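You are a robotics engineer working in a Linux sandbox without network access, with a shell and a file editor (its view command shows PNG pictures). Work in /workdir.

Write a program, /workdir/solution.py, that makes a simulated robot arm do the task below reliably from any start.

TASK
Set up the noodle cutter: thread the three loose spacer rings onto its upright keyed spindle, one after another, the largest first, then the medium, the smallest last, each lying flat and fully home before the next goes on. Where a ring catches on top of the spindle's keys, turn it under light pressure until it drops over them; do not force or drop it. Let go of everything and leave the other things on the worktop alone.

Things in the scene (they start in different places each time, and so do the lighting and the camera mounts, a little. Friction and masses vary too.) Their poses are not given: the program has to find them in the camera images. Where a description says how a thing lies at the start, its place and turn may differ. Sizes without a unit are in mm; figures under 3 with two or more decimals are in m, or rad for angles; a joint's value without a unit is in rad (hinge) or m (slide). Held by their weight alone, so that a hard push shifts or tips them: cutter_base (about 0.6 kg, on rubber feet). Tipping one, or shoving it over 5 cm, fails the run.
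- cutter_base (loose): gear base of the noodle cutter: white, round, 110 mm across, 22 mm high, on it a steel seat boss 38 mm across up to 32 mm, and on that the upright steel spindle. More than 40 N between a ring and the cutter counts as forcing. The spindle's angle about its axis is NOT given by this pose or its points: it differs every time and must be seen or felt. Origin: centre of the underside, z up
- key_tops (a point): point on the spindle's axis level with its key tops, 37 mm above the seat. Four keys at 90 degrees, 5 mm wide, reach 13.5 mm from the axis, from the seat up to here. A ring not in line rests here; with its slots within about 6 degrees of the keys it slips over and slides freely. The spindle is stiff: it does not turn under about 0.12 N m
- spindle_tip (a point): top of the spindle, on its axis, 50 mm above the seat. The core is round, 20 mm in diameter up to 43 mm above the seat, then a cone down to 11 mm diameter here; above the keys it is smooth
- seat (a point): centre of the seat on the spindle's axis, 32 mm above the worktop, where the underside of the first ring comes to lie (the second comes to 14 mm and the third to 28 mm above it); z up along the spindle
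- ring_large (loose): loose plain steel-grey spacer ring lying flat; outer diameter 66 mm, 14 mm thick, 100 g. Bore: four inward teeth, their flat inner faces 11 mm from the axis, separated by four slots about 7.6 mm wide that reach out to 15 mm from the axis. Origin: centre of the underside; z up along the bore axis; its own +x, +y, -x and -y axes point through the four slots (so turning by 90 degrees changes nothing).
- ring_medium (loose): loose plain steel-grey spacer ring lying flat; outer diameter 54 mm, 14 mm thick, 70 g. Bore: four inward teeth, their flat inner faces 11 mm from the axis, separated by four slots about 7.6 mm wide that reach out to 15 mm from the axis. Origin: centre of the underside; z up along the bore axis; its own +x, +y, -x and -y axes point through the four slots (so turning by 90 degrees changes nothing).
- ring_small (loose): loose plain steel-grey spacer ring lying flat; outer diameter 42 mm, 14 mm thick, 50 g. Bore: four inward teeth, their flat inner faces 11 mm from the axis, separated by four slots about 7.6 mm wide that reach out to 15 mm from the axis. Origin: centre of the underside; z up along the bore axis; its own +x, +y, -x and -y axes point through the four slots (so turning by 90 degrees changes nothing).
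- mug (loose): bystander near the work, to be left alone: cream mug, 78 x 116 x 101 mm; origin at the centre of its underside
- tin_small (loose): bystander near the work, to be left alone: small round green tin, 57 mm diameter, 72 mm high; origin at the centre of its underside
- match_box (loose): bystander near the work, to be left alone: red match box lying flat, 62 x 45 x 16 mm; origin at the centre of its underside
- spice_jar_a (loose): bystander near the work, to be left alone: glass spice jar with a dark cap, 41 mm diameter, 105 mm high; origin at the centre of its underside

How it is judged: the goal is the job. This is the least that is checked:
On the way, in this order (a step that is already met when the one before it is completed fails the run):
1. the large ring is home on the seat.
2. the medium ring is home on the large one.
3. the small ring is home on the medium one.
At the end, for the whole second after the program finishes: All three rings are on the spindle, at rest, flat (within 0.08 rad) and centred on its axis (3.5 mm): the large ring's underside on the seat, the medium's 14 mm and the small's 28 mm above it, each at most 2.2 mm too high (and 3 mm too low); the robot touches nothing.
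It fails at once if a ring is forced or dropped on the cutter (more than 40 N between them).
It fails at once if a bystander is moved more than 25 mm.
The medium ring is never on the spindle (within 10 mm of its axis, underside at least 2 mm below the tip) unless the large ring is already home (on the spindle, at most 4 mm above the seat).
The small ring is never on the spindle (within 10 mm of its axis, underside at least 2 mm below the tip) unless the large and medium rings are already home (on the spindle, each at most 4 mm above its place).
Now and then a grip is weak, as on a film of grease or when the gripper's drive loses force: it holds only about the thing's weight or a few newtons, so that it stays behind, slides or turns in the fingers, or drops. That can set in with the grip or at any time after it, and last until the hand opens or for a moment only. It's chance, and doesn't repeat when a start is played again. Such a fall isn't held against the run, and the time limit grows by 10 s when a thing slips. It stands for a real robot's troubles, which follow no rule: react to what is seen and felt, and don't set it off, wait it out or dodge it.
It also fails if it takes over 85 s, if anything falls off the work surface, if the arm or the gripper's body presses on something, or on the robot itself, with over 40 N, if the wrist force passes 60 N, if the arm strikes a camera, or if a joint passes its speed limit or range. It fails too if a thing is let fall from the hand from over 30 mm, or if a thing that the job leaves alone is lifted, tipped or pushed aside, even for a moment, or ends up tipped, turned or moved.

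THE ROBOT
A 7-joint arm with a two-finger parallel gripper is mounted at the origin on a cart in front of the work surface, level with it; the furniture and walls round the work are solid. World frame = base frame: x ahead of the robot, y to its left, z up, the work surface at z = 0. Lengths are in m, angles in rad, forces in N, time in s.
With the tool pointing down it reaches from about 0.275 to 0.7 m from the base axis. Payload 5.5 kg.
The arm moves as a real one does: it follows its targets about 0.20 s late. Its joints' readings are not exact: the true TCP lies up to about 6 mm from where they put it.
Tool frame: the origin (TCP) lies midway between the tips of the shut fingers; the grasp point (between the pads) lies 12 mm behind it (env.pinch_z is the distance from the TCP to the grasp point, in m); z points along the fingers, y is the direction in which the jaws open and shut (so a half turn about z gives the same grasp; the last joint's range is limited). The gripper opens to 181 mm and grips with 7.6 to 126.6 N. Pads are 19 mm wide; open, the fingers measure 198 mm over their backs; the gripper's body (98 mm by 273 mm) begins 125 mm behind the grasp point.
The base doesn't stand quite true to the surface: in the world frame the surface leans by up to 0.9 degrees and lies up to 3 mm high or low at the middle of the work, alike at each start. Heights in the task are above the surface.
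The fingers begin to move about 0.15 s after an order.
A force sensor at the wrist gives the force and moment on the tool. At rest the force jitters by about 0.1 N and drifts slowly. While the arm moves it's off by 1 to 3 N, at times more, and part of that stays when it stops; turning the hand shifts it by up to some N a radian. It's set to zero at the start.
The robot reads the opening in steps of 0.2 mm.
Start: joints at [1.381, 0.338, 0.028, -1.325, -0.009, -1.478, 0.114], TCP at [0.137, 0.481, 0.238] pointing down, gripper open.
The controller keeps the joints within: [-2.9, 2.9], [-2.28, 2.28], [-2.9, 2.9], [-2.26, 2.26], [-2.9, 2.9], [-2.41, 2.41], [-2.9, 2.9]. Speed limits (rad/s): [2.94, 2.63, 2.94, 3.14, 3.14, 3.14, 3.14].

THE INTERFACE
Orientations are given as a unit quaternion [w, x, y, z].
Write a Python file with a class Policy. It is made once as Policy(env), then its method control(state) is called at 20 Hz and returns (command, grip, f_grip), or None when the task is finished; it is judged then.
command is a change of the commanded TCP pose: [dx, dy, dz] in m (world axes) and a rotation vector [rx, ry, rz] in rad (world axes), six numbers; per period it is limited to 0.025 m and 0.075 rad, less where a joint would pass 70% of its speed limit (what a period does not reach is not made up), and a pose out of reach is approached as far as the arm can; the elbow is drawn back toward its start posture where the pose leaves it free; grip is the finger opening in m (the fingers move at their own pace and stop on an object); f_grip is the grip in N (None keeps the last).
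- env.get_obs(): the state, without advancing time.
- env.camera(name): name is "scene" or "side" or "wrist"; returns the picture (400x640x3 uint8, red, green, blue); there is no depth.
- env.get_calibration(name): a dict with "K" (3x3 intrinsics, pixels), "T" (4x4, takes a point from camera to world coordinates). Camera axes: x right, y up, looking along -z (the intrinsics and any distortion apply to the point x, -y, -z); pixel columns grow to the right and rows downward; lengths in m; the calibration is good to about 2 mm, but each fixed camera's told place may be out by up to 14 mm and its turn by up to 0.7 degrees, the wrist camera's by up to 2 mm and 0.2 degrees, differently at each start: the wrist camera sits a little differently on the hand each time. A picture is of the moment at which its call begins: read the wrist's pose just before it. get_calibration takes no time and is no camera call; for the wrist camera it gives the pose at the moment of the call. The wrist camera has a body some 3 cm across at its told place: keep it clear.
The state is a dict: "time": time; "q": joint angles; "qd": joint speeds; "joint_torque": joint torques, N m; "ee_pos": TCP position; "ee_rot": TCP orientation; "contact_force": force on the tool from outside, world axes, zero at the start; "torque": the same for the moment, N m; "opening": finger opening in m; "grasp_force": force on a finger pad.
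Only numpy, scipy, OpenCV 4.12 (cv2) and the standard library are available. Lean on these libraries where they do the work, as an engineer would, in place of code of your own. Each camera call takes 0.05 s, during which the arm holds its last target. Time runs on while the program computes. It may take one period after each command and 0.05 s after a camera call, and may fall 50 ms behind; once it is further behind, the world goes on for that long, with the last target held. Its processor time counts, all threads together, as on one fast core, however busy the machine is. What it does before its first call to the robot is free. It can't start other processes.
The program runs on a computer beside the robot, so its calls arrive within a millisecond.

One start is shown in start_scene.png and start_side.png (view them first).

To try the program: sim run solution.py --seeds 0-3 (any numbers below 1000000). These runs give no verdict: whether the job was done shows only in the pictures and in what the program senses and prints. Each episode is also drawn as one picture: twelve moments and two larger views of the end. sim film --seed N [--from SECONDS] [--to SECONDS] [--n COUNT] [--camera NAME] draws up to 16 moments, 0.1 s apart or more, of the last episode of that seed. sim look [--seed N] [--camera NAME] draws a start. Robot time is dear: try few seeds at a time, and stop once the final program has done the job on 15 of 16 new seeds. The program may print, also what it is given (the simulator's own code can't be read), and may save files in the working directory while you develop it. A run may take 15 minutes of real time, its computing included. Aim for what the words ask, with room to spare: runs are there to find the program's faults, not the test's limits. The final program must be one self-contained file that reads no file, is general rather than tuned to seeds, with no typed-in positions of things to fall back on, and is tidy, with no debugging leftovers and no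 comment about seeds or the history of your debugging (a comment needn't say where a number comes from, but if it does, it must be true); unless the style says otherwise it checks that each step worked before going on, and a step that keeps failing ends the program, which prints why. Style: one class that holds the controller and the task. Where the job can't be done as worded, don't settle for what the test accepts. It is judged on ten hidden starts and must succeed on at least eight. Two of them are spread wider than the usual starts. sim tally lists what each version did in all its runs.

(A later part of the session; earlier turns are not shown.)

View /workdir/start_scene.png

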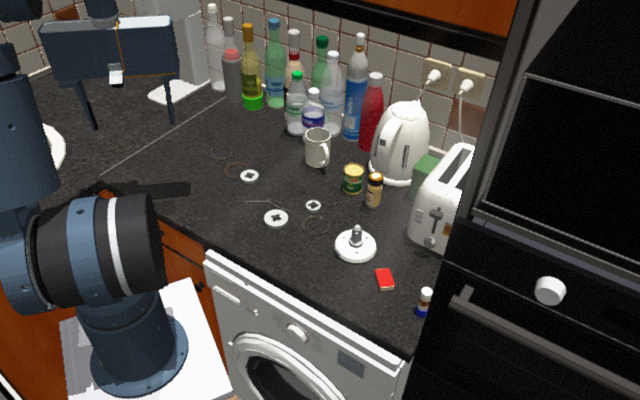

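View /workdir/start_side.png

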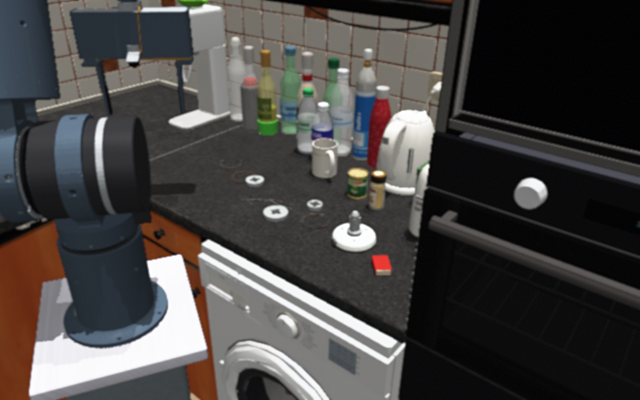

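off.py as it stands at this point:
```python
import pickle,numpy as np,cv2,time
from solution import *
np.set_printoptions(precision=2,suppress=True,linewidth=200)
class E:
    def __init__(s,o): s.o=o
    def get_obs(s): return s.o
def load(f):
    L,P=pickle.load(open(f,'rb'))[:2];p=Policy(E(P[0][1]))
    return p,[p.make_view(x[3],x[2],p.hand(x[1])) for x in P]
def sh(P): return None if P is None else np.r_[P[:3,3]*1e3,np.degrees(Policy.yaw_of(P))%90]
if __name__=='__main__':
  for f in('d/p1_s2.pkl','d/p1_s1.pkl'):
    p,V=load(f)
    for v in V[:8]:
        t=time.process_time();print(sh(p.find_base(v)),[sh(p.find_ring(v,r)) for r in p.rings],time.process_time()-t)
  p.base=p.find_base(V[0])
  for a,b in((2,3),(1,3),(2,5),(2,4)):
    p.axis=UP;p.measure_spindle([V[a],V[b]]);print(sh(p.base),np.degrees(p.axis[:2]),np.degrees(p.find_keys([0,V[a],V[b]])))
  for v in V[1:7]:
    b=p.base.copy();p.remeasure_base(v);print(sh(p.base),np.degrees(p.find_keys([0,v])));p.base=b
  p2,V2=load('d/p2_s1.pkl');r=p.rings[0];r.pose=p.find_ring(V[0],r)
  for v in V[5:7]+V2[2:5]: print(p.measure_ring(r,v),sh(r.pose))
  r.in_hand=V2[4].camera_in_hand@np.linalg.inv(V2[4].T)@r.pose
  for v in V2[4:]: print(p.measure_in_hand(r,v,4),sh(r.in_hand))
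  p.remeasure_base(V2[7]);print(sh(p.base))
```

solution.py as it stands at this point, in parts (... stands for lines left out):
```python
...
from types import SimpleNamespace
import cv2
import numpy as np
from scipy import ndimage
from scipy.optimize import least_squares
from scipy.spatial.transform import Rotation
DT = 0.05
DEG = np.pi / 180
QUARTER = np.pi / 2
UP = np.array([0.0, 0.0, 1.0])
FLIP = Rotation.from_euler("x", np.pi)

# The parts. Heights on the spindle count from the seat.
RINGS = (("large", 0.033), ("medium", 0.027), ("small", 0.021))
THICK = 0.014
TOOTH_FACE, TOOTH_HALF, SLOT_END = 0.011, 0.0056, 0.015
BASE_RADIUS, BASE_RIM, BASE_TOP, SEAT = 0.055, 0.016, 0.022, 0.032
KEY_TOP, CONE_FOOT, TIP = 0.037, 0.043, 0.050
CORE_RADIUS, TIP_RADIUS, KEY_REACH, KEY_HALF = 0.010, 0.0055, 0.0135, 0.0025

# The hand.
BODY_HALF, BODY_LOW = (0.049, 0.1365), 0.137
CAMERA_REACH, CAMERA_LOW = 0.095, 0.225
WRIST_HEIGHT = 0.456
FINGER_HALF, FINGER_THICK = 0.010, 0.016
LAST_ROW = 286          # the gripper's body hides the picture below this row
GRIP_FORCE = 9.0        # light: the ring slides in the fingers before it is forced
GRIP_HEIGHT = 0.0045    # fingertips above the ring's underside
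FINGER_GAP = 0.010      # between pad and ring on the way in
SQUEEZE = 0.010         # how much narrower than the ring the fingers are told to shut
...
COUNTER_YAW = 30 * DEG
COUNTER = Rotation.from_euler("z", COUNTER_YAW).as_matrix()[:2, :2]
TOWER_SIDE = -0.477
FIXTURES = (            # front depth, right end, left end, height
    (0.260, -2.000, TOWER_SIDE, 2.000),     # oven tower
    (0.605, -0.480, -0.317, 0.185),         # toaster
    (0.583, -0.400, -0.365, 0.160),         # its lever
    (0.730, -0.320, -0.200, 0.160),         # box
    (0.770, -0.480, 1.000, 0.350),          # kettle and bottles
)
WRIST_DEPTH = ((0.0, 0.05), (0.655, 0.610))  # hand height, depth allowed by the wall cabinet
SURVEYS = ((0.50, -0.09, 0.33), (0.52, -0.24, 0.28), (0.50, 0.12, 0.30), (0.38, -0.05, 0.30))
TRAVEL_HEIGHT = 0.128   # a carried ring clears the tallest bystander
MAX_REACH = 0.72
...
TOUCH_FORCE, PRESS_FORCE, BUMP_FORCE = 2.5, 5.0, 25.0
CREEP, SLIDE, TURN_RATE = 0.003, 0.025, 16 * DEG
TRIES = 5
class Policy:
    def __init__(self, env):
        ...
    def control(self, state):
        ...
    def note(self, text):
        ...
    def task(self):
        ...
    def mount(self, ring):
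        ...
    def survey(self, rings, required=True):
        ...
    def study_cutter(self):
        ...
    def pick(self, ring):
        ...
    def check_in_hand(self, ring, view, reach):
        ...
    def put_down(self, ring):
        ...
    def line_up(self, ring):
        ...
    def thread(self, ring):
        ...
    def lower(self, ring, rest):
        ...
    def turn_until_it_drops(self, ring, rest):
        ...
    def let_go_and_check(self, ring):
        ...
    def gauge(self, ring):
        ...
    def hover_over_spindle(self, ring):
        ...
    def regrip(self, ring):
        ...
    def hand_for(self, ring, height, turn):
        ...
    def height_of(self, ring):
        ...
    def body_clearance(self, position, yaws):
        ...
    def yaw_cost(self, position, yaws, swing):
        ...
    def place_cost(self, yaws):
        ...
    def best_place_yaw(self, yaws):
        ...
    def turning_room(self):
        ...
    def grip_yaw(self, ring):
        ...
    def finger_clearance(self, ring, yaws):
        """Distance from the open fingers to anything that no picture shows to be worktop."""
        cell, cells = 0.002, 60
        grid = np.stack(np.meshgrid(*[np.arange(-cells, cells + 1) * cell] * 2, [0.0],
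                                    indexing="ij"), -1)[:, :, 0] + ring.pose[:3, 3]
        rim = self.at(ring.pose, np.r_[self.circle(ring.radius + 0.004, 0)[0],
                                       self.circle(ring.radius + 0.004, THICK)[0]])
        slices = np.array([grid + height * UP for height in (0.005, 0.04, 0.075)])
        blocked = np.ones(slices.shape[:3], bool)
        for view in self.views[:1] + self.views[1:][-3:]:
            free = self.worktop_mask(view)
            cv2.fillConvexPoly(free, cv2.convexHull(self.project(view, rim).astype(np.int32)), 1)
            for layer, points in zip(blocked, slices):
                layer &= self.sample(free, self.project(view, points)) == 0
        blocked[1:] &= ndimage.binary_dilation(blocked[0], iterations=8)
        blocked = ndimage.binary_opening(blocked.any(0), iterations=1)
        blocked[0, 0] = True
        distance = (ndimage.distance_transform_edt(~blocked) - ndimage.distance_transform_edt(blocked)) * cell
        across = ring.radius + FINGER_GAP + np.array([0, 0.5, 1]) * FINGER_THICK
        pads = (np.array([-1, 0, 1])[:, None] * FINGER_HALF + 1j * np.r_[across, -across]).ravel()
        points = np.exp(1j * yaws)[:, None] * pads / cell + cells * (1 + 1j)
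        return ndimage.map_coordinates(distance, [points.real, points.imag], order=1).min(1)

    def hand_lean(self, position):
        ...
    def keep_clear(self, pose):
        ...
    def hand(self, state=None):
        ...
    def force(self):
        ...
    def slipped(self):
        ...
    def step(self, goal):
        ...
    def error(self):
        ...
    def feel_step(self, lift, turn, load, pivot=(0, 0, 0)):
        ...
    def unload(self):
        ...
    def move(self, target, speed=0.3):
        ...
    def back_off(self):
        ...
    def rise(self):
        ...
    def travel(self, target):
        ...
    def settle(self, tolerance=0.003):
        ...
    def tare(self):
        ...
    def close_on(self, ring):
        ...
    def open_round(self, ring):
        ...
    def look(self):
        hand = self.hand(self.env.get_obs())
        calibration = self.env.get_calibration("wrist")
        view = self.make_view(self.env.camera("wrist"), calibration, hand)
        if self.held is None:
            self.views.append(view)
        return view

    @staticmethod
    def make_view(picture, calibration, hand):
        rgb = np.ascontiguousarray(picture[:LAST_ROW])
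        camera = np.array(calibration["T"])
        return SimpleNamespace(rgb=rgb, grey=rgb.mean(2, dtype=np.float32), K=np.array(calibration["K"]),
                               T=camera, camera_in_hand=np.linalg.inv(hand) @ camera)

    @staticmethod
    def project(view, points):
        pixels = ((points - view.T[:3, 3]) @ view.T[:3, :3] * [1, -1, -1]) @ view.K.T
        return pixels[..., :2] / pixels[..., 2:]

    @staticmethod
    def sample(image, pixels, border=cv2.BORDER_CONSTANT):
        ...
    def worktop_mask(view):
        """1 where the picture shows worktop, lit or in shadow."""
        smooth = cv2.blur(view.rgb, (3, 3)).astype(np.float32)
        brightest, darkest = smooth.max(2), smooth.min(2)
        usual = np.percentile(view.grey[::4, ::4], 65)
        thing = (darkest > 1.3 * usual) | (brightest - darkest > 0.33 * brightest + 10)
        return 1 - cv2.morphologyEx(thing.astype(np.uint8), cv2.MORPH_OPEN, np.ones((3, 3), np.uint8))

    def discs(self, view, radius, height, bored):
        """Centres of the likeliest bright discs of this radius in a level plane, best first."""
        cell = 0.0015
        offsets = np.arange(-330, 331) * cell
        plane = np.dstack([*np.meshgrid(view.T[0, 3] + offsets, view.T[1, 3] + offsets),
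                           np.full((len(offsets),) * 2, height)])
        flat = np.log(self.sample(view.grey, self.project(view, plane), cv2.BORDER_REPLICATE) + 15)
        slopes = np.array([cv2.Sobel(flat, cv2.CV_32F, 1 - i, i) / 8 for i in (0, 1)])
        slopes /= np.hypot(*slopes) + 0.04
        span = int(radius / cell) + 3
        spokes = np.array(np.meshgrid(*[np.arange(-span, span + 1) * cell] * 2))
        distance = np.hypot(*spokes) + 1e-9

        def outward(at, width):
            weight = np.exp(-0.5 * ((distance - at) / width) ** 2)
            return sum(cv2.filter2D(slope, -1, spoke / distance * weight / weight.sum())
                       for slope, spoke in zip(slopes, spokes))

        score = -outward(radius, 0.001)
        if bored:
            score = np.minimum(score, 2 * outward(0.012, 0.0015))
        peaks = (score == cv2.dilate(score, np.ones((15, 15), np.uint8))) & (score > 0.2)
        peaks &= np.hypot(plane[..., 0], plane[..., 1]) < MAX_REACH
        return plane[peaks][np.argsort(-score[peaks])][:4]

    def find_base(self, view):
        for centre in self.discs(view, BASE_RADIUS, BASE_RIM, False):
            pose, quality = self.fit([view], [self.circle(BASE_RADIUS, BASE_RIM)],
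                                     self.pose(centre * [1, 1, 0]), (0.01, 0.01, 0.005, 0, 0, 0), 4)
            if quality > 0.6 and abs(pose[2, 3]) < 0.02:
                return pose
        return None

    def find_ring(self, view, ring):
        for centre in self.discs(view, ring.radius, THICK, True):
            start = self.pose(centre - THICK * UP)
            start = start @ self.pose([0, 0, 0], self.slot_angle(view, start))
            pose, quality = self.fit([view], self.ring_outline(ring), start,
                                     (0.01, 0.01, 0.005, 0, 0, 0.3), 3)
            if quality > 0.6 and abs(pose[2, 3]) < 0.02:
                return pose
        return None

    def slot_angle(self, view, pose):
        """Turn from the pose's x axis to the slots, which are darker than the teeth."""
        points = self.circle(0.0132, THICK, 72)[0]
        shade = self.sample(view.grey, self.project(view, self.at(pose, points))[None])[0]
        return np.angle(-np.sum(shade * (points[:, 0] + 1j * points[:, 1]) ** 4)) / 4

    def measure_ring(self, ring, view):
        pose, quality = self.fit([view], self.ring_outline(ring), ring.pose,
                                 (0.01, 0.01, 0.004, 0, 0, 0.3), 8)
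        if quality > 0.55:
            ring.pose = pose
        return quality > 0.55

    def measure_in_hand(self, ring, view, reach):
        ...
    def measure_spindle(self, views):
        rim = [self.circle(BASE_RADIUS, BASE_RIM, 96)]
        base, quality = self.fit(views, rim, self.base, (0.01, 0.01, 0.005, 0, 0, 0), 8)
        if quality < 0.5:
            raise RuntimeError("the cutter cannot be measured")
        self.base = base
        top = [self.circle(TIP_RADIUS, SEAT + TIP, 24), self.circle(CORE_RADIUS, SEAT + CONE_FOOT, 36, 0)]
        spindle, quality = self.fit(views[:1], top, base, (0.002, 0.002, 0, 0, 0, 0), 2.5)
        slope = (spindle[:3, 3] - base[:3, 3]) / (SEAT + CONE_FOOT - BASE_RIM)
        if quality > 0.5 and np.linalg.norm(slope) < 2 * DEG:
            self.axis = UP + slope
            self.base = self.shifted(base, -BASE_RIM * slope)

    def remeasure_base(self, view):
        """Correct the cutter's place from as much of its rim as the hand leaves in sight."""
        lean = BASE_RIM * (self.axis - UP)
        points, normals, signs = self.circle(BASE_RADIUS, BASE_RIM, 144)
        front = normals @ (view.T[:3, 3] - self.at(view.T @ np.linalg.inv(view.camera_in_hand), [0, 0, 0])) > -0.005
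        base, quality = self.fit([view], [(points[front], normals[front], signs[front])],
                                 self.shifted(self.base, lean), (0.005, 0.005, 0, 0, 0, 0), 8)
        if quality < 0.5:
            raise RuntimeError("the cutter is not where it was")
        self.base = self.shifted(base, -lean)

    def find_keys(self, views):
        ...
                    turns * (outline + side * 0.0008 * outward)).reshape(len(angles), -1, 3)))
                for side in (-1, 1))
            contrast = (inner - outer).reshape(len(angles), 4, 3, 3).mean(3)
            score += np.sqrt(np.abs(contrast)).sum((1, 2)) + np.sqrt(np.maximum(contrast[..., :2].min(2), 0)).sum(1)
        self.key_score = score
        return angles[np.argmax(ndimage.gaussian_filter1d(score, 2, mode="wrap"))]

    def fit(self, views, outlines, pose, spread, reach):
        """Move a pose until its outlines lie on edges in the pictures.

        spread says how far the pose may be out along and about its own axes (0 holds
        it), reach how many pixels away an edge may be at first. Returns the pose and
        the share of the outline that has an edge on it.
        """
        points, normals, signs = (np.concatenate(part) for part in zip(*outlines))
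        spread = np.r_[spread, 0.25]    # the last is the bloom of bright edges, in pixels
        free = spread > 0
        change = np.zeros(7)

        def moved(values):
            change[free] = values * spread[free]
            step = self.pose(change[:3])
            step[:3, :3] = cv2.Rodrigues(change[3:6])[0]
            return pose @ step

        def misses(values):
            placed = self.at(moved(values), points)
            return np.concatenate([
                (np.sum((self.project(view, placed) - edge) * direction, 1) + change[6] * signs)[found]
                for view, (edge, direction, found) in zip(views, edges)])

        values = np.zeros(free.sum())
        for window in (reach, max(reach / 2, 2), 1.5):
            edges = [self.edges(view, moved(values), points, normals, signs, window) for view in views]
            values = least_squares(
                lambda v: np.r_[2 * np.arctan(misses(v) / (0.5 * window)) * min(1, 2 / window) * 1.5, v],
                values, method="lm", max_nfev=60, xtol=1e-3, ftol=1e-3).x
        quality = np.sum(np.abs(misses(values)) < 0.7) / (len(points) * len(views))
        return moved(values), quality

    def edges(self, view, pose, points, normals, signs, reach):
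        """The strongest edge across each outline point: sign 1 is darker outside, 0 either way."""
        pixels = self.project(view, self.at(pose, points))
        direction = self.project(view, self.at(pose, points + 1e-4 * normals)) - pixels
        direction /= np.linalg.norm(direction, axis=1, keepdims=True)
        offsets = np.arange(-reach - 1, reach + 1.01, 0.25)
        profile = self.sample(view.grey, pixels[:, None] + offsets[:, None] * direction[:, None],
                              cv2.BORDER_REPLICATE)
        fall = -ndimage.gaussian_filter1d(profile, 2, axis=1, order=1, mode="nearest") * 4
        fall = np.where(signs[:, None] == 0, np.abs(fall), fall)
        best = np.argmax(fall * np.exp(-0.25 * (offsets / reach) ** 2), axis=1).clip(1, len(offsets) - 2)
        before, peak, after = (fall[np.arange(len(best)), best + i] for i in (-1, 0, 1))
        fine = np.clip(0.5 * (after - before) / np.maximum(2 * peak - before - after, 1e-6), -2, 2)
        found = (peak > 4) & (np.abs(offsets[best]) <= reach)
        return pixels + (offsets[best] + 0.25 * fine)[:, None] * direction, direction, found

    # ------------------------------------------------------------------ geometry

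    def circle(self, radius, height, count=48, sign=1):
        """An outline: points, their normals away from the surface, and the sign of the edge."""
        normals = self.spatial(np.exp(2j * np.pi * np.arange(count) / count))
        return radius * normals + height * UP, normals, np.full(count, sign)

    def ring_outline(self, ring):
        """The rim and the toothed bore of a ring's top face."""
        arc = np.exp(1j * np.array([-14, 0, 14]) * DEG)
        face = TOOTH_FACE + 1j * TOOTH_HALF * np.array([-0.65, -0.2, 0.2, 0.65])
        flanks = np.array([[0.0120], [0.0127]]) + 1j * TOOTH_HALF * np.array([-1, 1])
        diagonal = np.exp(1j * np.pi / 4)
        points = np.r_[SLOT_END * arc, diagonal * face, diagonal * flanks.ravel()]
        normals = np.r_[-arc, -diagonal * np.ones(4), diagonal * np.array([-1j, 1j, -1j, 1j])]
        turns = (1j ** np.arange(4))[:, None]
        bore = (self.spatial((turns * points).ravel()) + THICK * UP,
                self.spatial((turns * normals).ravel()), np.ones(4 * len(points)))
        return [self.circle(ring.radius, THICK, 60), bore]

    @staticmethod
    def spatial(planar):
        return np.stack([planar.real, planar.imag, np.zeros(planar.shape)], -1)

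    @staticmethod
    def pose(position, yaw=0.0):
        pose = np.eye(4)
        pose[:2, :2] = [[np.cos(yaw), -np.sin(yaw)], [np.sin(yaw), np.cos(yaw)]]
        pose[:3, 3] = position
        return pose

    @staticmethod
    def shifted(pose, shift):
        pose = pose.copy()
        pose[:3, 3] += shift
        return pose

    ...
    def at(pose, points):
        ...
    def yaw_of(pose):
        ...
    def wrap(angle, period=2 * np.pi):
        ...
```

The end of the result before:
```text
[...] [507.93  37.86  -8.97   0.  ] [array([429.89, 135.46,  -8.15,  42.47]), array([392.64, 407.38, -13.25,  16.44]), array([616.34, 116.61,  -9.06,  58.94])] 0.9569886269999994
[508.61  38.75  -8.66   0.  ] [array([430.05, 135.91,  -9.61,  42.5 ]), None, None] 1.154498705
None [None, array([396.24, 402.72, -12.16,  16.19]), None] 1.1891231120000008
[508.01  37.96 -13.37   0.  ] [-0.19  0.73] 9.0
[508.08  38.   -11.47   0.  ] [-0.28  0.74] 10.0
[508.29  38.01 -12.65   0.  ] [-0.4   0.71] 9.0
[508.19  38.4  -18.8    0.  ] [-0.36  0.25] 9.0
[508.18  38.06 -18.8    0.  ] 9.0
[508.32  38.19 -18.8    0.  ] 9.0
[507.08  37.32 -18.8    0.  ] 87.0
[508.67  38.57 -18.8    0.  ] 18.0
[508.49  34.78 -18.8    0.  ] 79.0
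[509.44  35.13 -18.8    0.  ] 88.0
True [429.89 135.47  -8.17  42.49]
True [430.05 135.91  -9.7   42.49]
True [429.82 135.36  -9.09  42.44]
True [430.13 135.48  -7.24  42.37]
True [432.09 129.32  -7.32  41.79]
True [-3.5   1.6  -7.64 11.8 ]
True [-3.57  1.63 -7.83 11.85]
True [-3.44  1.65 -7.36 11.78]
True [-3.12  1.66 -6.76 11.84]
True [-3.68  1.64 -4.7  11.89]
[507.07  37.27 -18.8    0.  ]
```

```bash
cd /workdir; cat > o2.py <<'E'
from off import *
p,V=load('d/p1_s1.pkl');p2,V2=load('d/p2_s1.pkl')
B=p.pose([.508,.038,-.0075])
Z=[]
for v in (V[2],V[3],V[5],V2[3]):
    c=p.project(v,B[:3,3]+[0,0,.02]);x,y=(c-95).astype(int);k=4
    im=cv2.warpAffine(v.rgb[...,::-1],np.float32([[k,0,-k*x],[0,k,-k*y]]),(760,760),flags=cv2.INTER_CUBIC)
    for r,h,col in((.055,.016,(0,0,255)),(.055,.002,(0,200,0)),(.019,.032,(255,0,0)),(.0055,.082,(255,0,0)),(.01,.075,(255,0,0))):
        for q in (p.project(v,p.at(B,p.circle(r,h,60 if r>.01 else 16)[0]))-[x,y])*k: cv2.circle(im,(int(round(q[0])),int(round(q[1]))),1,col,-1)
    Z.append(im)
cv2.imwrite('m.png',np.vstack([np.hstack(Z[:2]),np.hstack(Z[2:])]))
v=V[2];print(v.grey[123,262:285])
E
python3 o2.py
```

View /workdir/m.png

```text
[109.33 108.33 108.33 110.33 108.67 105.67 110.33 106.67 134.   171.   207.67 225.   230.67 232.67 235.   239.33 242.67 245.33 246.   246.   246.   246.   246.  ]
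```

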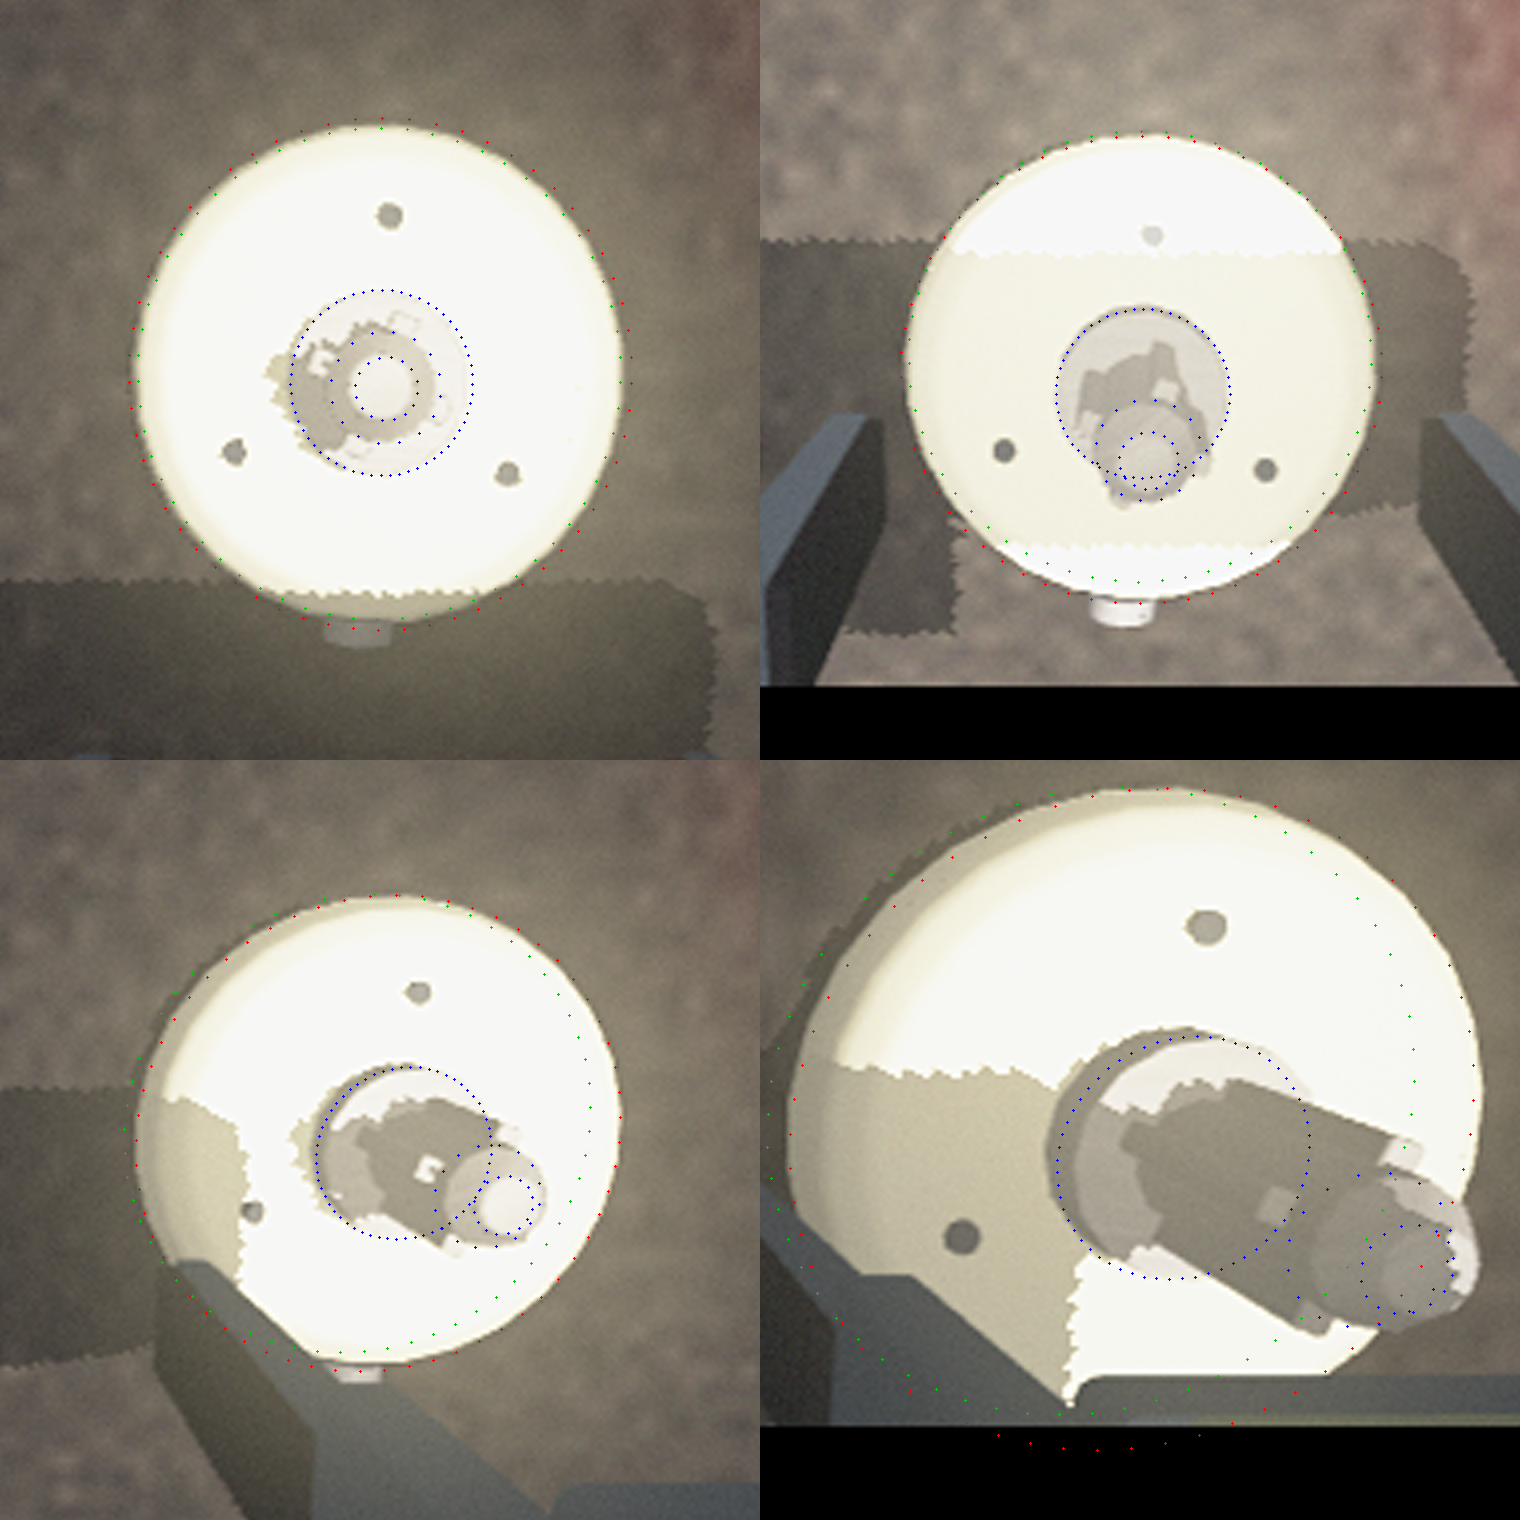

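```bash
cd /workdir; cat > o3.py <<'E'
from off import *
p,V=load('d/p1_s1.pkl');p2,V2=load('d/p2_s1.pkl')
VV=V[:7]+V2[2:3]+V2[3:4]+V2[5:7]
def ray(v,u):
    d=v.T[:3,:3]@(np.linalg.solve(v.K,[*u,1])*[1,-1,-1]);return d/np.linalg.norm(d)
B=np.array([.508,.038,-.0075+.022])
S=[]
v=V[2];o=v.T[:3,3]
for u in((334,82),(295,141),(363,146.5)):
    d=ray(v,u);S.append(o+d*(B[2]-o[2])/d[2])
S=np.array(S);print(np.linalg.norm(S-S.mean(0),axis=1)*1e3,S.mean(0)*1e3)
obs=[]
for i,v in enumerate(VV):
    for j,u in enumerate(p.project(v,S)):
        x,y=np.round(u).astype(int);w=v.grey[y-7:y+8,x-7:x+8]
        if w.shape!=(15,15):continue
        m=np.median(w);k=np.clip(m-w-.3*(m-w.min()),0,None);l,n=ndimage.label(k>0)
        if n!=1 or m-w.min()<15 or k[0].any() or k[-1].any():continue
        c=ndimage.center_of_mass(k);obs.append((i,j,x-7+c[1],y-7+c[0]))
def res(x):
    P=x.reshape(3,3);return np.array([p.project(VV[i],P[j])-(a,b) for i,j,a,b in obs]).ravel()
s=least_squares(res,S.ravel(),loss='soft_l1',f_scale=.5,x_scale=1e-3);P=s.x.reshape(3,3);print(P*1e3,P.mean(0)*1e3,np.linalg.norm(P-P.mean(0),axis=1)*1e3)
for o,r in zip(obs,s.fun.reshape(-1,2)):print(o[:2],r)
# per view pose from screws, then silhouette support: radius at given height vs. view slope
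rows=[]
for i,v in enumerate(VV):
    ob=[o for o in obs if o[0]==i]
    if len(ob)<2: continue
    d=least_squares(lambda x:np.array([p.project(v,P[j]+[*x,0])-(a,b) for _,j,a,b in ob]).ravel(),[0,0],x_scale=1e-3).x
    c=P.mean(0)+[*d,-.022];pts,n,sg=p.circle(.0545,.011,96)
    e,_,f=p.edges(v,p.pose(c),pts,n,sg,5)
    for u,nn in zip(e[f],n[f]):
        r=ray(v,u);o=v.T[:3,3];q=o+r*(c[2]+.011-o[2])/r[2]-c
        rows.append((r@nn/-r[2],np.hypot(*q[:2])*1e3))
    print(i,d*1e3)
rows=np.array(rows)
for a in np.arange(-.6,.7,.06):
    k=(rows[:,0]>a)&(rows[:,0]<a+.06)
    if k.sum()>3:print('%.2f %.2f %d'%(a+.03,np.median(rows[k,1]),k.sum()))
E
python3 o3.py
```

```text
[34.47 34.26 34.31] [508.2   39.56  14.5 ]
[[538.93  53.52  19.12]
 [480.25  57.74  19.04]
 [505.5    4.74  19.05]] [508.23  38.67  19.07] [34.11 33.86 34.04]
(0, 0) [-1.24  0.1 ]
(0, 1) [-1.17  0.25]
(1, 0) [ 0.54 -0.57]
(1, 1) [ 0.33 -0.45]
(1, 2) [ 0.38 -0.25]
(2, 0) [ 0.51 -0.4 ]
(2, 1) [ 0.34 -0.33]
(2, 2) [ 0.27 -0.21]
(3, 0) [-0.01 -0.24]
(3, 1) [-0.14 -0.2 ]
(3, 2) [-0.25  0.01]
(4, 0) [0.75 1.59]
(4, 1) [0.68 1.57]
(4, 2) [0.72 1.94]
(5, 0) [-0.43  0.15]
(5, 1) [0.23 0.51]
(6, 0) [ 0.11 -0.32]
(6, 1) [-0.03 -0.37]
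(6, 2) [-0.51 -0.11]
(7, 0) [-0.51  0.04]
(8, 0) [0.24 0.53]
(8, 1) [-0.38  0.24]
(9, 0) [-0.57  0.15]
(10, 0) [ 0.66 -0.41]
(10, 1) [ 0.4  -0.39]
(10, 2) [ 0.33 -0.12]
0 [ 1.02 -1.28]
1 [-0.56  0.15]
2 [-0.39  0.14]
3 [-0.05 -0.17]
4 [ 1.67 -0.21]
5 [0.29 0.08]
6 [-0.12 -0.22]
8 [0.22 0.11]
10 [-0.43  0.22]
-0.33 55.42 25
-0.27 55.13 18
-0.21 54.93 35
-0.15 54.68 26
-0.09 54.51 43
-0.03 54.52 47
0.03 54.09 36
0.09 53.65 46
0.15 53.41 293
0.21 53.51 41
0.27 53.54 31
0.33 53.58 41
0.39 54.01 52
0.45 54.70 24
0.51 55.14 35
0.57 55.98 23
```

```bash
cd /workdir; cat > o4.py <<'E'
from off import *
p,V=load('d/p1_s1.pkl');p2,V2=load('d/p2_s1.pkl')
def groups(r,v,pose):
    pts,n,sg=(np.concatenate(a) for a in zip(*p.ring_outline(r)))
    e,d,f=p.edges(v,pose,pts,n,sg,2);u=p.project(v,p.at(pose,pts));res=((e-u)*d).sum(1)
    b=res[60:].reshape(4,11);w=p.at(pose,pts[:60])-v.T[:3,3];m=((n[:60]@pose[:3,:3].T)*w).sum(1)/-w[:,2]
    return np.array([np.mean(res[:60][m>0.03]),np.mean(res[:60][m<-.03]) if (m<-.03).any() else np.nan,np.median(b[:,:3]),np.median(b[:,3:7]),np.median(b[:,7:]),np.linalg.norm(w[0])])
for i,vs in((0,V[1:4]+V[5:7]+V2[2:4]),(1,[V[0],V[7],V[8]]),(2,[V[0],V[3],V[5],V2[7]])):
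    r=p.rings[i];r.pose=p.find_ring(V[0],r)
    for v in vs:
        p.measure_ring(r,v);print(i,sh(r.pose),groups(r,v,r.pose))
r=p.rings[0];r.pose=p.find_ring(V[0],r)
for vs in([V[5],V[6]],[V[1],V[2],V[3],V[5],V[6]],[V2[2],V2[3]]):
  for k in(1,.995,.99,.985):
    rr=SimpleNamespace(radius=.033*k);P,q=p.fit(vs,p.ring_outline(rr)[:1],r.pose,(.01,.01,.01,0,0,0),6);print(k,sh(P),q)
v=V2[3];r.pose=p.find_ring(V[0],r);p.measure_ring(r,v)
x,y=(p.project(v,r.pose[:3,3])-60).astype(int);k=8
im=cv2.warpAffine(v.rgb[...,::-1],np.float32([[k,0,-k*x],[0,k,-k*y]]),(960,960),flags=cv2.INTER_CUBIC)
for q in (p.project(v,p.at(r.pose,np.concatenate([a[0] for a in p.ring_outline(r)])))-[x,y])*k: cv2.circle(im,(int(round(q[0])),int(round(q[1]))),2,(0,0,255),-1)
cv2.imwrite('m.png',im)
E
python3 o4.py
```

View /workdir/m.png

```text
0 [428.6  137.53  -9.87  42.16] [-0.21 -0.16 -0.55 -0.11  0.16  0.41]
0 [428.66 137.59  -9.24  42.35] [-0.27 -0.25 -0.63 -0.16  0.02  0.36]
0 [428.94 136.6   -7.5   42.16] [-0.5   0.1  -0.54 -0.09 -0.14  0.37]
0 [429.91 135.49  -8.06  42.31] [-0.26 -0.06 -0.44  0.    0.01  0.34]
0 [430.05 135.91  -9.67  42.49] [-0.23   nan -0.64 -0.1   0.02  0.34]
0 [429.82 135.36  -9.1   42.44] [-0.1  -0.07 -0.33  0.04 -0.05  0.36]
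0 [430.13 135.48  -7.24  42.37] [-0.47  0.39 -0.85 -0.28 -0.09  0.24]
1 [394.24 404.47 -13.48  15.35] [0.13 0.29 0.08 0.25 0.26 0.55]
1 [396.12 402.62 -13.04  16.23] [ 0.22  0.43 -0.09  0.47  0.17  0.35]
1 [397.44 402.71 -11.12  16.17] [-0.01  0.12 -0.72  0.15  0.45  0.24]
2 [616.85 115.02  -9.48  58.78] [0.08 0.18 0.02 0.22 0.21 0.56]
2 [614.99 118.12  -9.28  59.05] [-0.08 -0.03 -0.3   0.07  0.29  0.34]
2 [616.41 116.57  -9.27  58.97] [-0.38 -0.32 -0.6  -0.23  0.02  0.37]
2 [615.01 118.16  -9.36  58.4 ] [-0.03  0.01 -0.28  0.17  0.33  0.34]
1 [430.12 135.78  -6.92  42.82] 0.9916666666666667
0.995 [430.13 135.79  -6.88  42.82] 0.9916666666666667
0.99 [430.14 135.79  -6.86  42.82] 0.9916666666666667
0.985 [430.15 135.79  -6.82  42.82] 0.9916666666666667
1 [430.13 136.03  -4.09  42.82] 0.9066666666666666
0.995 [430.14 136.03  -4.09  42.82] 0.9066666666666666
0.99 [430.15 136.03  -4.07  42.82] 0.9066666666666666
0.985 [430.16 136.04  -4.08  42.82] 0.9133333333333333
1 [430.01 135.43  -8.02  42.82] 0.9166666666666666
0.995 [430.1  135.48  -7.58  42.82] 0.9416666666666667
0.99 [430.2  135.54  -7.15  42.82] 0.9416666666666667
0.985 [430.31 135.61  -6.67  42.82] 0.95
```

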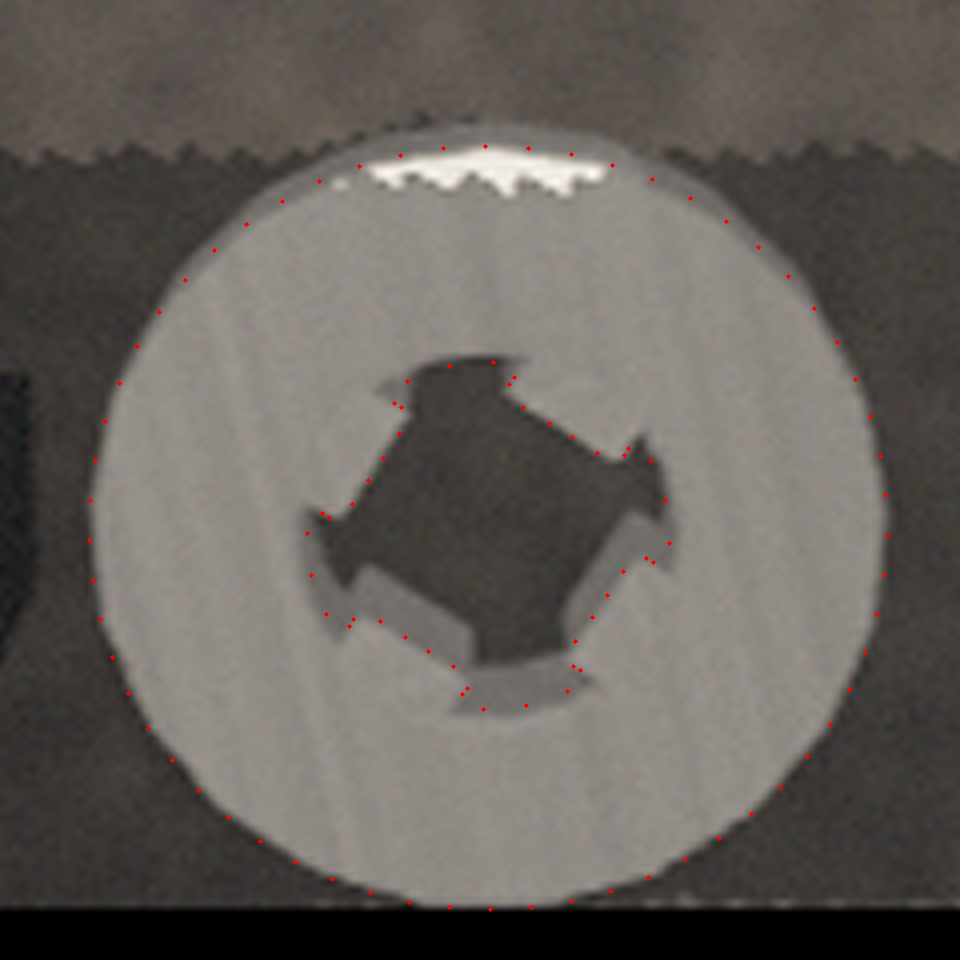

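```bash
cd /workdir; python3 - <<'E'
s=open('solution.py').read()
def rep(a,b,n=1):
    global s
    assert s.count(a)>=1,a
    s=s.replace(a,b)
rep('''TOOTH_FACE, TOOTH_HALF, SLOT_END = 0.011, 0.0056, 0.015
BASE_RADIUS, BASE_RIM, BASE_TOP, SEAT = 0.055, 0.016, 0.022, 0.032
''','''TOOTH_FACE, TOOTH_HALF, SLOT_END = 0.011, 0.0056, 0.01535
RIM_SCALE = 0.994       # a ring's rim as it looks in the pictures, against its nominal size
BASE_PROFILE = np.array([(0.05455, 0.006), (0.0524, 0.016), (0.0505, 0.0205)])  # radius, height
BASE_RIM, SEAT = 0.008, 0.032
''')
rep('self.circle(ring.radius, THICK, 60), bore]','self.circle(RIM_SCALE * ring.radius, THICK, 60), bore]')
a=s.index('    def discs(');b=s.index('    def find_ring(')
s=s[:a]+'''    def discs(self, view, radius, height, bored):
        """Centres of the likeliest bright discs of this radius in a level plane, best first."""
        cell, size = 0.0015, (480, 640)
        to_plane = np.array([[cell, 0, 0.05], [0, cell, -0.3], [0, 0, height], [0, 0, 1]])
        to_picture = view.K @ np.diag([1, -1, -1]) @ (np.linalg.inv(view.T) @ to_plane)[:3]
        flat = cv2.warpPerspective(np.log(view.grey + 15), to_picture, size,
                                   flags=cv2.INTER_LINEAR | cv2.WARP_INVERSE_MAP,
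                                   borderMode=cv2.BORDER_REPLICATE)
        slopes = np.array([cv2.Sobel(flat, cv2.CV_32F, 1 - i, i, scale=1 / 8) for i in (0, 1)])
        slopes /= cv2.magnitude(*slopes) + 0.04

        def outward(at, width):
            span = int(at / cell) + 3
            spokes = np.array(np.meshgrid(*[np.arange(-span, span + 1) * cell] * 2))
            distance = np.hypot(*spokes) + 1e-9
            weight = np.exp(-0.5 * ((distance - at) / width) ** 2)
            return sum(cv2.filter2D(slope, -1, spoke / distance * weight / weight.sum())
                       for slope, spoke in zip(slopes, spokes))

        score = -outward(radius, 0.001)
        if bored:
            score = np.minimum(score, 2 * outward(0.012, 0.0015))
        rows, columns = np.nonzero((score == cv2.dilate(score, np.ones((15, 15), np.uint8))) & (score > 0.2))
        centres = (np.c_[columns, rows, np.ones(len(rows))] @ to_plane[:3].T)[np.argsort(-score[rows, columns])]
        return centres[np.hypot(centres[:, 0], centres[:, 1]) < MAX_REACH][:3]

    def find_base(self, view):
        for centre in self.discs(view, *BASE_PROFILE[0] + [0, 0.002], False):
            start = self.pose(centre * [1, 1, 0])
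            pose, quality = self.fit([view], [self.base_outline(view, start)], start,
                                     (0.01, 0.01, 0.005, 0, 0, 0), 4)
            if quality > 0.55 and abs(pose[2, 3]) < 0.02:
                return pose
        return None

'''+s[b:]
rep('''        rim = [self.circle(BASE_RADIUS, BASE_RIM, 96)]
        base, quality = self.fit(views, rim, self.base,''','''        base, quality = self.fit(views, [self.base_outline(view, self.base) for view in views], self.base,''')
rep('''        top = [self.circle(TIP_RADIUS, SEAT + TIP, 24), self.circle(CORE_RADIUS, SEAT + CONE_FOOT, 36, 0)]
        spindle, quality = self.fit(views[:1], top,''','''        top = np.r_[self.circle(TIP_RADIUS, SEAT + TIP, 24), self.circle(CORE_RADIUS, SEAT + CONE_FOOT, 36, 0)]
        spindle, quality = self.fit(views[:1], [top],''')
a=s.index('        points, normals, signs = self.circle(BASE_RADIUS');b=s.index('        if quality < 0.5:\n            raise RuntimeError("the cutter is not where')
s=s[:a]+'''        outline = self.base_outline(view, self.base)
        ahead = (view.T @ np.linalg.inv(view.camera_in_hand))[:3, 0]
        base, quality = self.fit([view], [outline[outline[:, 3:6] @ ahead > 0]],
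                                 self.shifted(self.base, lean), (0.005, 0.005, 0, 0, 0, 0), 8)
'''+s[b:]
rep('self.ring_outline(ring), ','[self.ring_outline(ring)], ')
a=s.index('    def fit(');b=s.index('    @staticmethod\n    def spatial')
s=s[:a]+'''    def fit(self, views, outlines, pose, spread, reach):
        """Move a pose until its outline in each view lies on edges in the picture.

        spread says how far the pose may be out along and about its own axes (0 holds
        it), reach how many pixels away an edge may be at first. Returns the pose and
        the share of the outlines that has an edge on it.
        """
        spread = np.r_[spread, 0.2]     # the last is the bloom of bright edges, in pixels
        free = spread > 0
        change = np.zeros(7)

        def moved(values):
            change[free] = values * spread[free]
            step = self.pose(change[:3])
            step[:3, :3] = cv2.Rodrigues(change[3:6])[0]
            return pose @ step

        def misses(values):
            placed = moved(values)
            return np.concatenate([
                np.sum((self.project(view, self.at(placed, part[:, :3])) - edge) * direction, 1)
                + change[6] * part[:, 6] for view, (part, edge, direction) in zip(views, edges)])

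        values = np.zeros(free.sum())
        for window in (reach, max(reach / 2, 2), 1.5):
            edges = [self.edges(view, moved(values), outline, window) for view, outline in zip(views, outlines)]
            values = least_squares(lambda v: np.r_[2 * np.arctan(misses(v) / (0.5 * window)), v],
                                   values, method="lm", max_nfev=60, xtol=1e-3, ftol=1e-3).x
        return moved(values), np.sum(np.abs(misses(values)) < 0.7) / sum(map(len, outlines))

    def edges(self, view, pose, outline, reach):
        """The outline's points that have an edge across them, the edges' pixels and directions."""
        points, normals, signs = outline[:, :3], outline[:, 3:6], outline[:, 6:]
        pixels = self.project(view, self.at(pose, points))
        direction = self.project(view, self.at(pose, points + 1e-4 * normals)) - pixels
        direction /= np.linalg.norm(direction, axis=1, keepdims=True)
        offsets = np.arange(-reach - 1, reach + 1.01, 0.25)
        profile = self.sample(view.grey, pixels[:, None] + offsets[:, None] * direction[:, None],
                              cv2.BORDER_REPLICATE)
        fall = -ndimage.gaussian_filter1d(profile, 2, axis=1, order=1, mode="nearest") * 4
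        fall = np.where(signs == 0, np.abs(fall), fall)
        peaks = fall * (fall == ndimage.maximum_filter1d(fall, 3, axis=1))
        best = np.argmax(peaks * np.exp(-0.5 * (offsets / reach) ** 2), axis=1).clip(1, len(offsets) - 2)
        before, peak, after = (fall[np.arange(len(best)), best + i] for i in (-1, 0, 1))
        fine = np.clip(0.5 * (after - before) / np.maximum(2 * peak - before - after, 1e-6), -1, 1)
        found = (peak > 4) & (np.abs(offsets[best]) <= reach)
        edge = pixels + (offsets[best] + 0.25 * fine)[:, None] * direction
        return outline[found], edge[found], direction[found]

    # ------------------------------------------------------------------ geometry

    def outline(self, points, normals, height, sign=1):
        """Rows of point, normal and sign: 1 if the edge is darker along the normal, 0 if unknown."""
        return np.c_[self.spatial(points) + np.multiply.outer(height, UP), self.spatial(normals),
                     np.full(len(points), sign)]

    def circle(self, radius, height, count=48, sign=1):
        normals = np.exp(2j * np.pi * np.arange(count) / count)
        return self.outline(radius * normals, normals, height, sign)

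    def base_outline(self, view, pose):
        """The silhouette of the cutter's rounded base from this view."""
        rim = self.circle(*BASE_PROFILE[0], 120)
        rays = self.at(pose, rim[:, :3]) - view.T[:3, 3]
        slant = np.sum(rays * rim[:, 3:6], 1) / -rays[:, 2]
        outermost = np.argmax(BASE_PROFILE[:, :1] + BASE_PROFILE[:, 1:] * slant, axis=0)
        return self.circle(*BASE_PROFILE[outermost].T, len(rim))

    def ring_outline(self, ring):
        """The rim and the toothed bore of a ring's top face."""
        arc = np.exp(1j * np.array([-14, 0, 14]) * DEG)
        face = TOOTH_FACE + 1j * TOOTH_HALF * np.array([-0.65, -0.2, 0.2, 0.65])
        flanks = np.array([[0.0120], [0.0129]]) + 1j * TOOTH_HALF * np.array([-1, 1])
        diagonal = np.exp(1j * np.pi / 4)
        points = np.r_[SLOT_END * arc, diagonal * face, diagonal * flanks.ravel()]
        normals = np.r_[-arc, -diagonal * np.ones(4), diagonal * np.array([-1j, 1j, -1j, 1j])]
        turns = (1j ** np.arange(4))[:, None]
        return np.r_[self.circle(RIM_SCALE * ring.radius, THICK, 60),
                     self.outline((turns * points).ravel(), (turns * normals).ravel(), THICK)]

'''+s[b:]
rep('''self.circle(ring.radius + 0.004, 0)[0],
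                                       self.circle(ring.radius + 0.004, THICK)[0]])''','''self.circle(ring.radius + 0.004, 0),
                                       self.circle(ring.radius + 0.004, THICK)][:, :3])''')
rep('self.circle(0.0132, THICK, 72)[0]','self.circle(0.0132, THICK, 72)[:, :3]')
open('solution.py','w').write(s)
E
python3 off.py
cat > hook.py <<'E'

import pickle, time, os, traceback
np.set_printoptions(precision=2,suppress=True,linewidth=200)
_P=Policy
def _sh(P): return None if P is None else np.r_[P[:3,3]*1e3,np.degrees(_P.yaw_of(P))]
class Policy(_P):
    def __init__(s,env):
        s.L=[];s.P=[];s.ev=[];s.ph='';super().__init__(env)
    def control(s,st):
        try: r=super().control(st)
        except Exception: print(traceback.format_exc()); r=None
        g=s.steps;n=[]
        while g is not None and g.gi_frame is not None: n.append(g.gi_code.co_name);g=g.gi_yieldfrom
        s.L.append((st,s.goal.copy(),s.commanded.copy(),'/'.join(n[1:]),s.height_of(s.held) if s.held else np.nan))
        if r is None:
            k=len(os.listdir('/workdir/runs'));pickle.dump((s.L,s.P,s.ev),open(f'/workdir/runs/{k}.pkl','wb'));print('log',k)
        return r
    def look(s):
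        o=s.env.get_obs();v=super().look();s.P.append((s.L[-1][3] if s.L else '',o,dict(K=v.K,T=v.T),v.rgb));return v
    def dbg(s,*a):
        s.ev.append((s.state['time'],a))
        if VERB: print('   %.1f'%s.state['time'],*a)
    def fit(s,*a,**k):
        r=super().fit(*a,**k);s.q=round(r[1],2);return r
    def measure_ring(s,r,v,*a):
        x=super().measure_ring(r,v,*a);s.dbg('ring',r.name,_sh(r.pose),s.q);return x
    def measure_in_hand(s,r,v,*a):
        b=_sh(r.in_hand);x=super().measure_in_hand(r,v,*a);s.dbg('inhand',b,_sh(r.in_hand),s.q);return x
    def measure_spindle(s,v):
        b=_sh(s.base);super().measure_spindle(v);s.dbg('spindle',b,_sh(s.base),np.degrees(s.axis[:2]),s.q)
    def remeasure_base(s,v):
        super().remeasure_base(v);s.dbg('base',_sh(s.base),s.q,'yaw %.0f'%np.degrees(s.yaw_of(s.goal)))
    def find_keys(s,v):
        x=super().find_keys(v);s.dbg('keys',round(np.degrees(x),1));return x+KEYERR*DEG
    def lower(s,r,rest):
        n=len(s.L);g=s.goal.copy();yield from super().lower(r,rest)
        F=np.array([l[0]['contact_force'] for l in s.L[n:]]+[s.force()])-rest
        print('   %.1f lowered %s h-home %.1f side max %.1f gave'%(s.state['time'],r.name,(s.height_of(r)-r.home)*1e3,np.hypot(F[:-1,0],F[:-1,1]).max() if len(F)>1 else 0),((s.goal-g)[:2,3]-(s.goal-g)[2,3]*s.axis[:2])*1e3)
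E
mkdir -p runs; cat > dev.sh <<'E'
#!/bin/bash
# dev.sh seeds [verb] [keyerr] [extra hook]
{ cat solution.py; echo "VERB=${2:-1};KEYERR=${3:-0}"; cat hook.py; [ -n "$4" ] && cat $4; } > dev.py
sim run dev.py --seeds $1
E
chmod +x dev.sh; ./dev.sh 1
```

```text
[563.61 -51.68  -2.08   0.  ] [array([577.14, 136.56,  -4.25,  77.7 ]), array([472.03, 182.99,  -9.2 ,  23.51]), array([474.57, 437.33, -14.22,   5.58])] 0.41155312199999994
[562.59 -50.67  -4.25   0.  ] [array([576.43, 137.52,  -9.45,  77.93]), array([470.19, 184.97, -10.98,  22.16]), array([472.28, 441.31, -15.78,   5.91])] 0.39180143200000006
[562.17 -49.98  -4.06   0.  ] [array([576.67, 138.12,  -8.93,  77.64]), array([470.87, 185.96, -12.99,  22.03]), array([473.36, 442.57, -17.03,   5.55])] 0.39480713300000003
None [array([577.28, 136.58,  -4.09,  76.64]), array([472.69, 183.14,  -8.07,  21.83]), array([475.8 , 437.17, -14.25,   5.82])] 0.4273713080000001
None [array([575.42, 136.64,  -1.01,  78.7 ]), None, array([477.11, 438.3 , -15.16,   6.08])] 0.4963874079999999
[509.32  37.4   -1.75   0.  ] [array([430.91, 134.49,  -7.26,  42.8 ]), array([394.57, 403.95, -11.44,  15.33]), array([616.65, 115.24,  -8.7 ,  58.77])] 0.48259742400000016
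[508.11  38.18  -6.42   0.  ] [array([428.83, 137.28,  -8.77,  42.23]), None, None] 0.6038761459999993
[508.11  38.24  -5.95   0.  ] [array([428.91, 137.32,  -8.21,  42.34]), None, None] 0.5980320420000007
[508.11  38.17  -4.13   0.  ] [array([429.04, 136.58,  -7.17,  42.55]), None, array([614.97, 118.1 ,  -9.1 ,  58.92])] 0.5786943349999998
[509.68  38.3   -4.84   0.  ] [None, None, array([616.6 , 119.05,  -8.81,  58.81])] 0.6610064190000005
[508.72  37.44  -4.86   0.  ] [array([430.09, 135.59,  -7.11,  42.5 ]), array([392.84, 406.97, -12.62,  16.34]), array([616.34, 116.61,  -9.07,  58.93])] 0.47816041300000034
[508.54  37.65  -5.46   0.  ] [array([430.06, 135.91,  -8.75,  42.42]), None, None] 0.5947859759999998
None [None, array([396.57, 402.98,  -9.34,  16.01]), None] 0.6808760129999998
[508.09  38.07  -4.35   0.  ] [-0.24  0.91] 8.0
[508.14  38.07  -3.98   0.  ] [-0.28  0.88] 9.0
[508.39  38.15  -2.85   0.  ] [-0.46  0.89] 7.0
[508.36  38.32 -10.46   0.  ] [-0.46  0.54] 10.0
[508.4   38.19 -10.46   0.  ] 10.0
[508.46  38.26 -10.46   0.  ] 10.0
[507.17  37.3  -10.46   0.  ] 8.0
[508.54  38.59 -10.46   0.  ] 10.0
[509.15  35.03 -10.46   0.  ] 8.0
[509.97  36.25 -10.46   0.  ] 7.0
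True [430.08 135.59  -7.11  42.42]
True [430.06 135.92  -8.84  42.42]
True [430.12 135.55  -7.2   42.21]
True [430.25 135.56  -6.69  42.41]
True [432.3  129.5   -6.4   41.82]
True [-3.25  1.65 -6.77 11.86]
True [-3.3   1.65 -6.98 11.88]
True [-3.18  1.68 -6.57 11.83]
True [-2.96  1.67 -6.2  11.88]
True [-3.45  1.68 -3.95 11.92]
[507.09  37.26 -10.46   0.  ]
seed 1: ran (40.5 s, 0.05 s of it while the program computed)
  peaks (forces smoothed over 0.04 s; joint_speed as a share of its limit): {'wrist_N': 46.13, 'joint_speed': 0.41}
  printed:
       4.4 spindle [508.76  36.78  -4.27   0.  ] [508.11  38.12  -4.28   0.  ] [-0.31  0.86] 0.83
       4.4 keys 9.0
       5.8 ring large [429.84 134.99  -5.57  43.15] 0.93
       6.7 ring large [429.99 135.02  -5.63  42.28] 0.86
       8.4 inhand [  0.24  -0.66  -4.52 -20.68] [  0.03   1.68  -4.94 -20.75] 0.9
       11.2 inhand [  0.03   1.68  -4.94 -20.75] [  0.17   1.7   -4.73 -20.64] 0.82
       11.2 base [508.    37.9   -4.28   0.  ] 1.0 yaw 30
       17.5 lowered large h-home -0.2 side max 4.0 gave [ 0.35 -0.24]
     20.2 s  the large ring is home
       21.9 ring medium [396.37 402.74 -10.86  15.48] 0.94
       22.9 ring medium [396.42 402.89  -9.49  15.9 ] 0.82
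       24.6 inhand [  1.07   0.68  -4.52 -14.1 ] [  0.96   1.59  -4.79 -14.69] 0.89
       26.8 inhand [  0.96   1.59  -4.79 -14.69] [  1.15   1.69  -4.32 -14.31] 0.88
       26.8 base [507.64  37.64  -4.28   0.  ] 1.0 yaw 24
       33.2 lowered medium h-home -1.0 side max 1.1 gave [ 0. -0.]
     35.4 s  the medium ring is home
       36.4 ring small [615.01 117.66  -9.52 -31.45] 1.0
       37.5 ring small [615.68 117.62  -6.92 -31.11] 0.98
    Stopped: the hand ran into something.
    log 0
seed 1 drawn, picture: /workdir/pics/film_5_1.png
1 run
```

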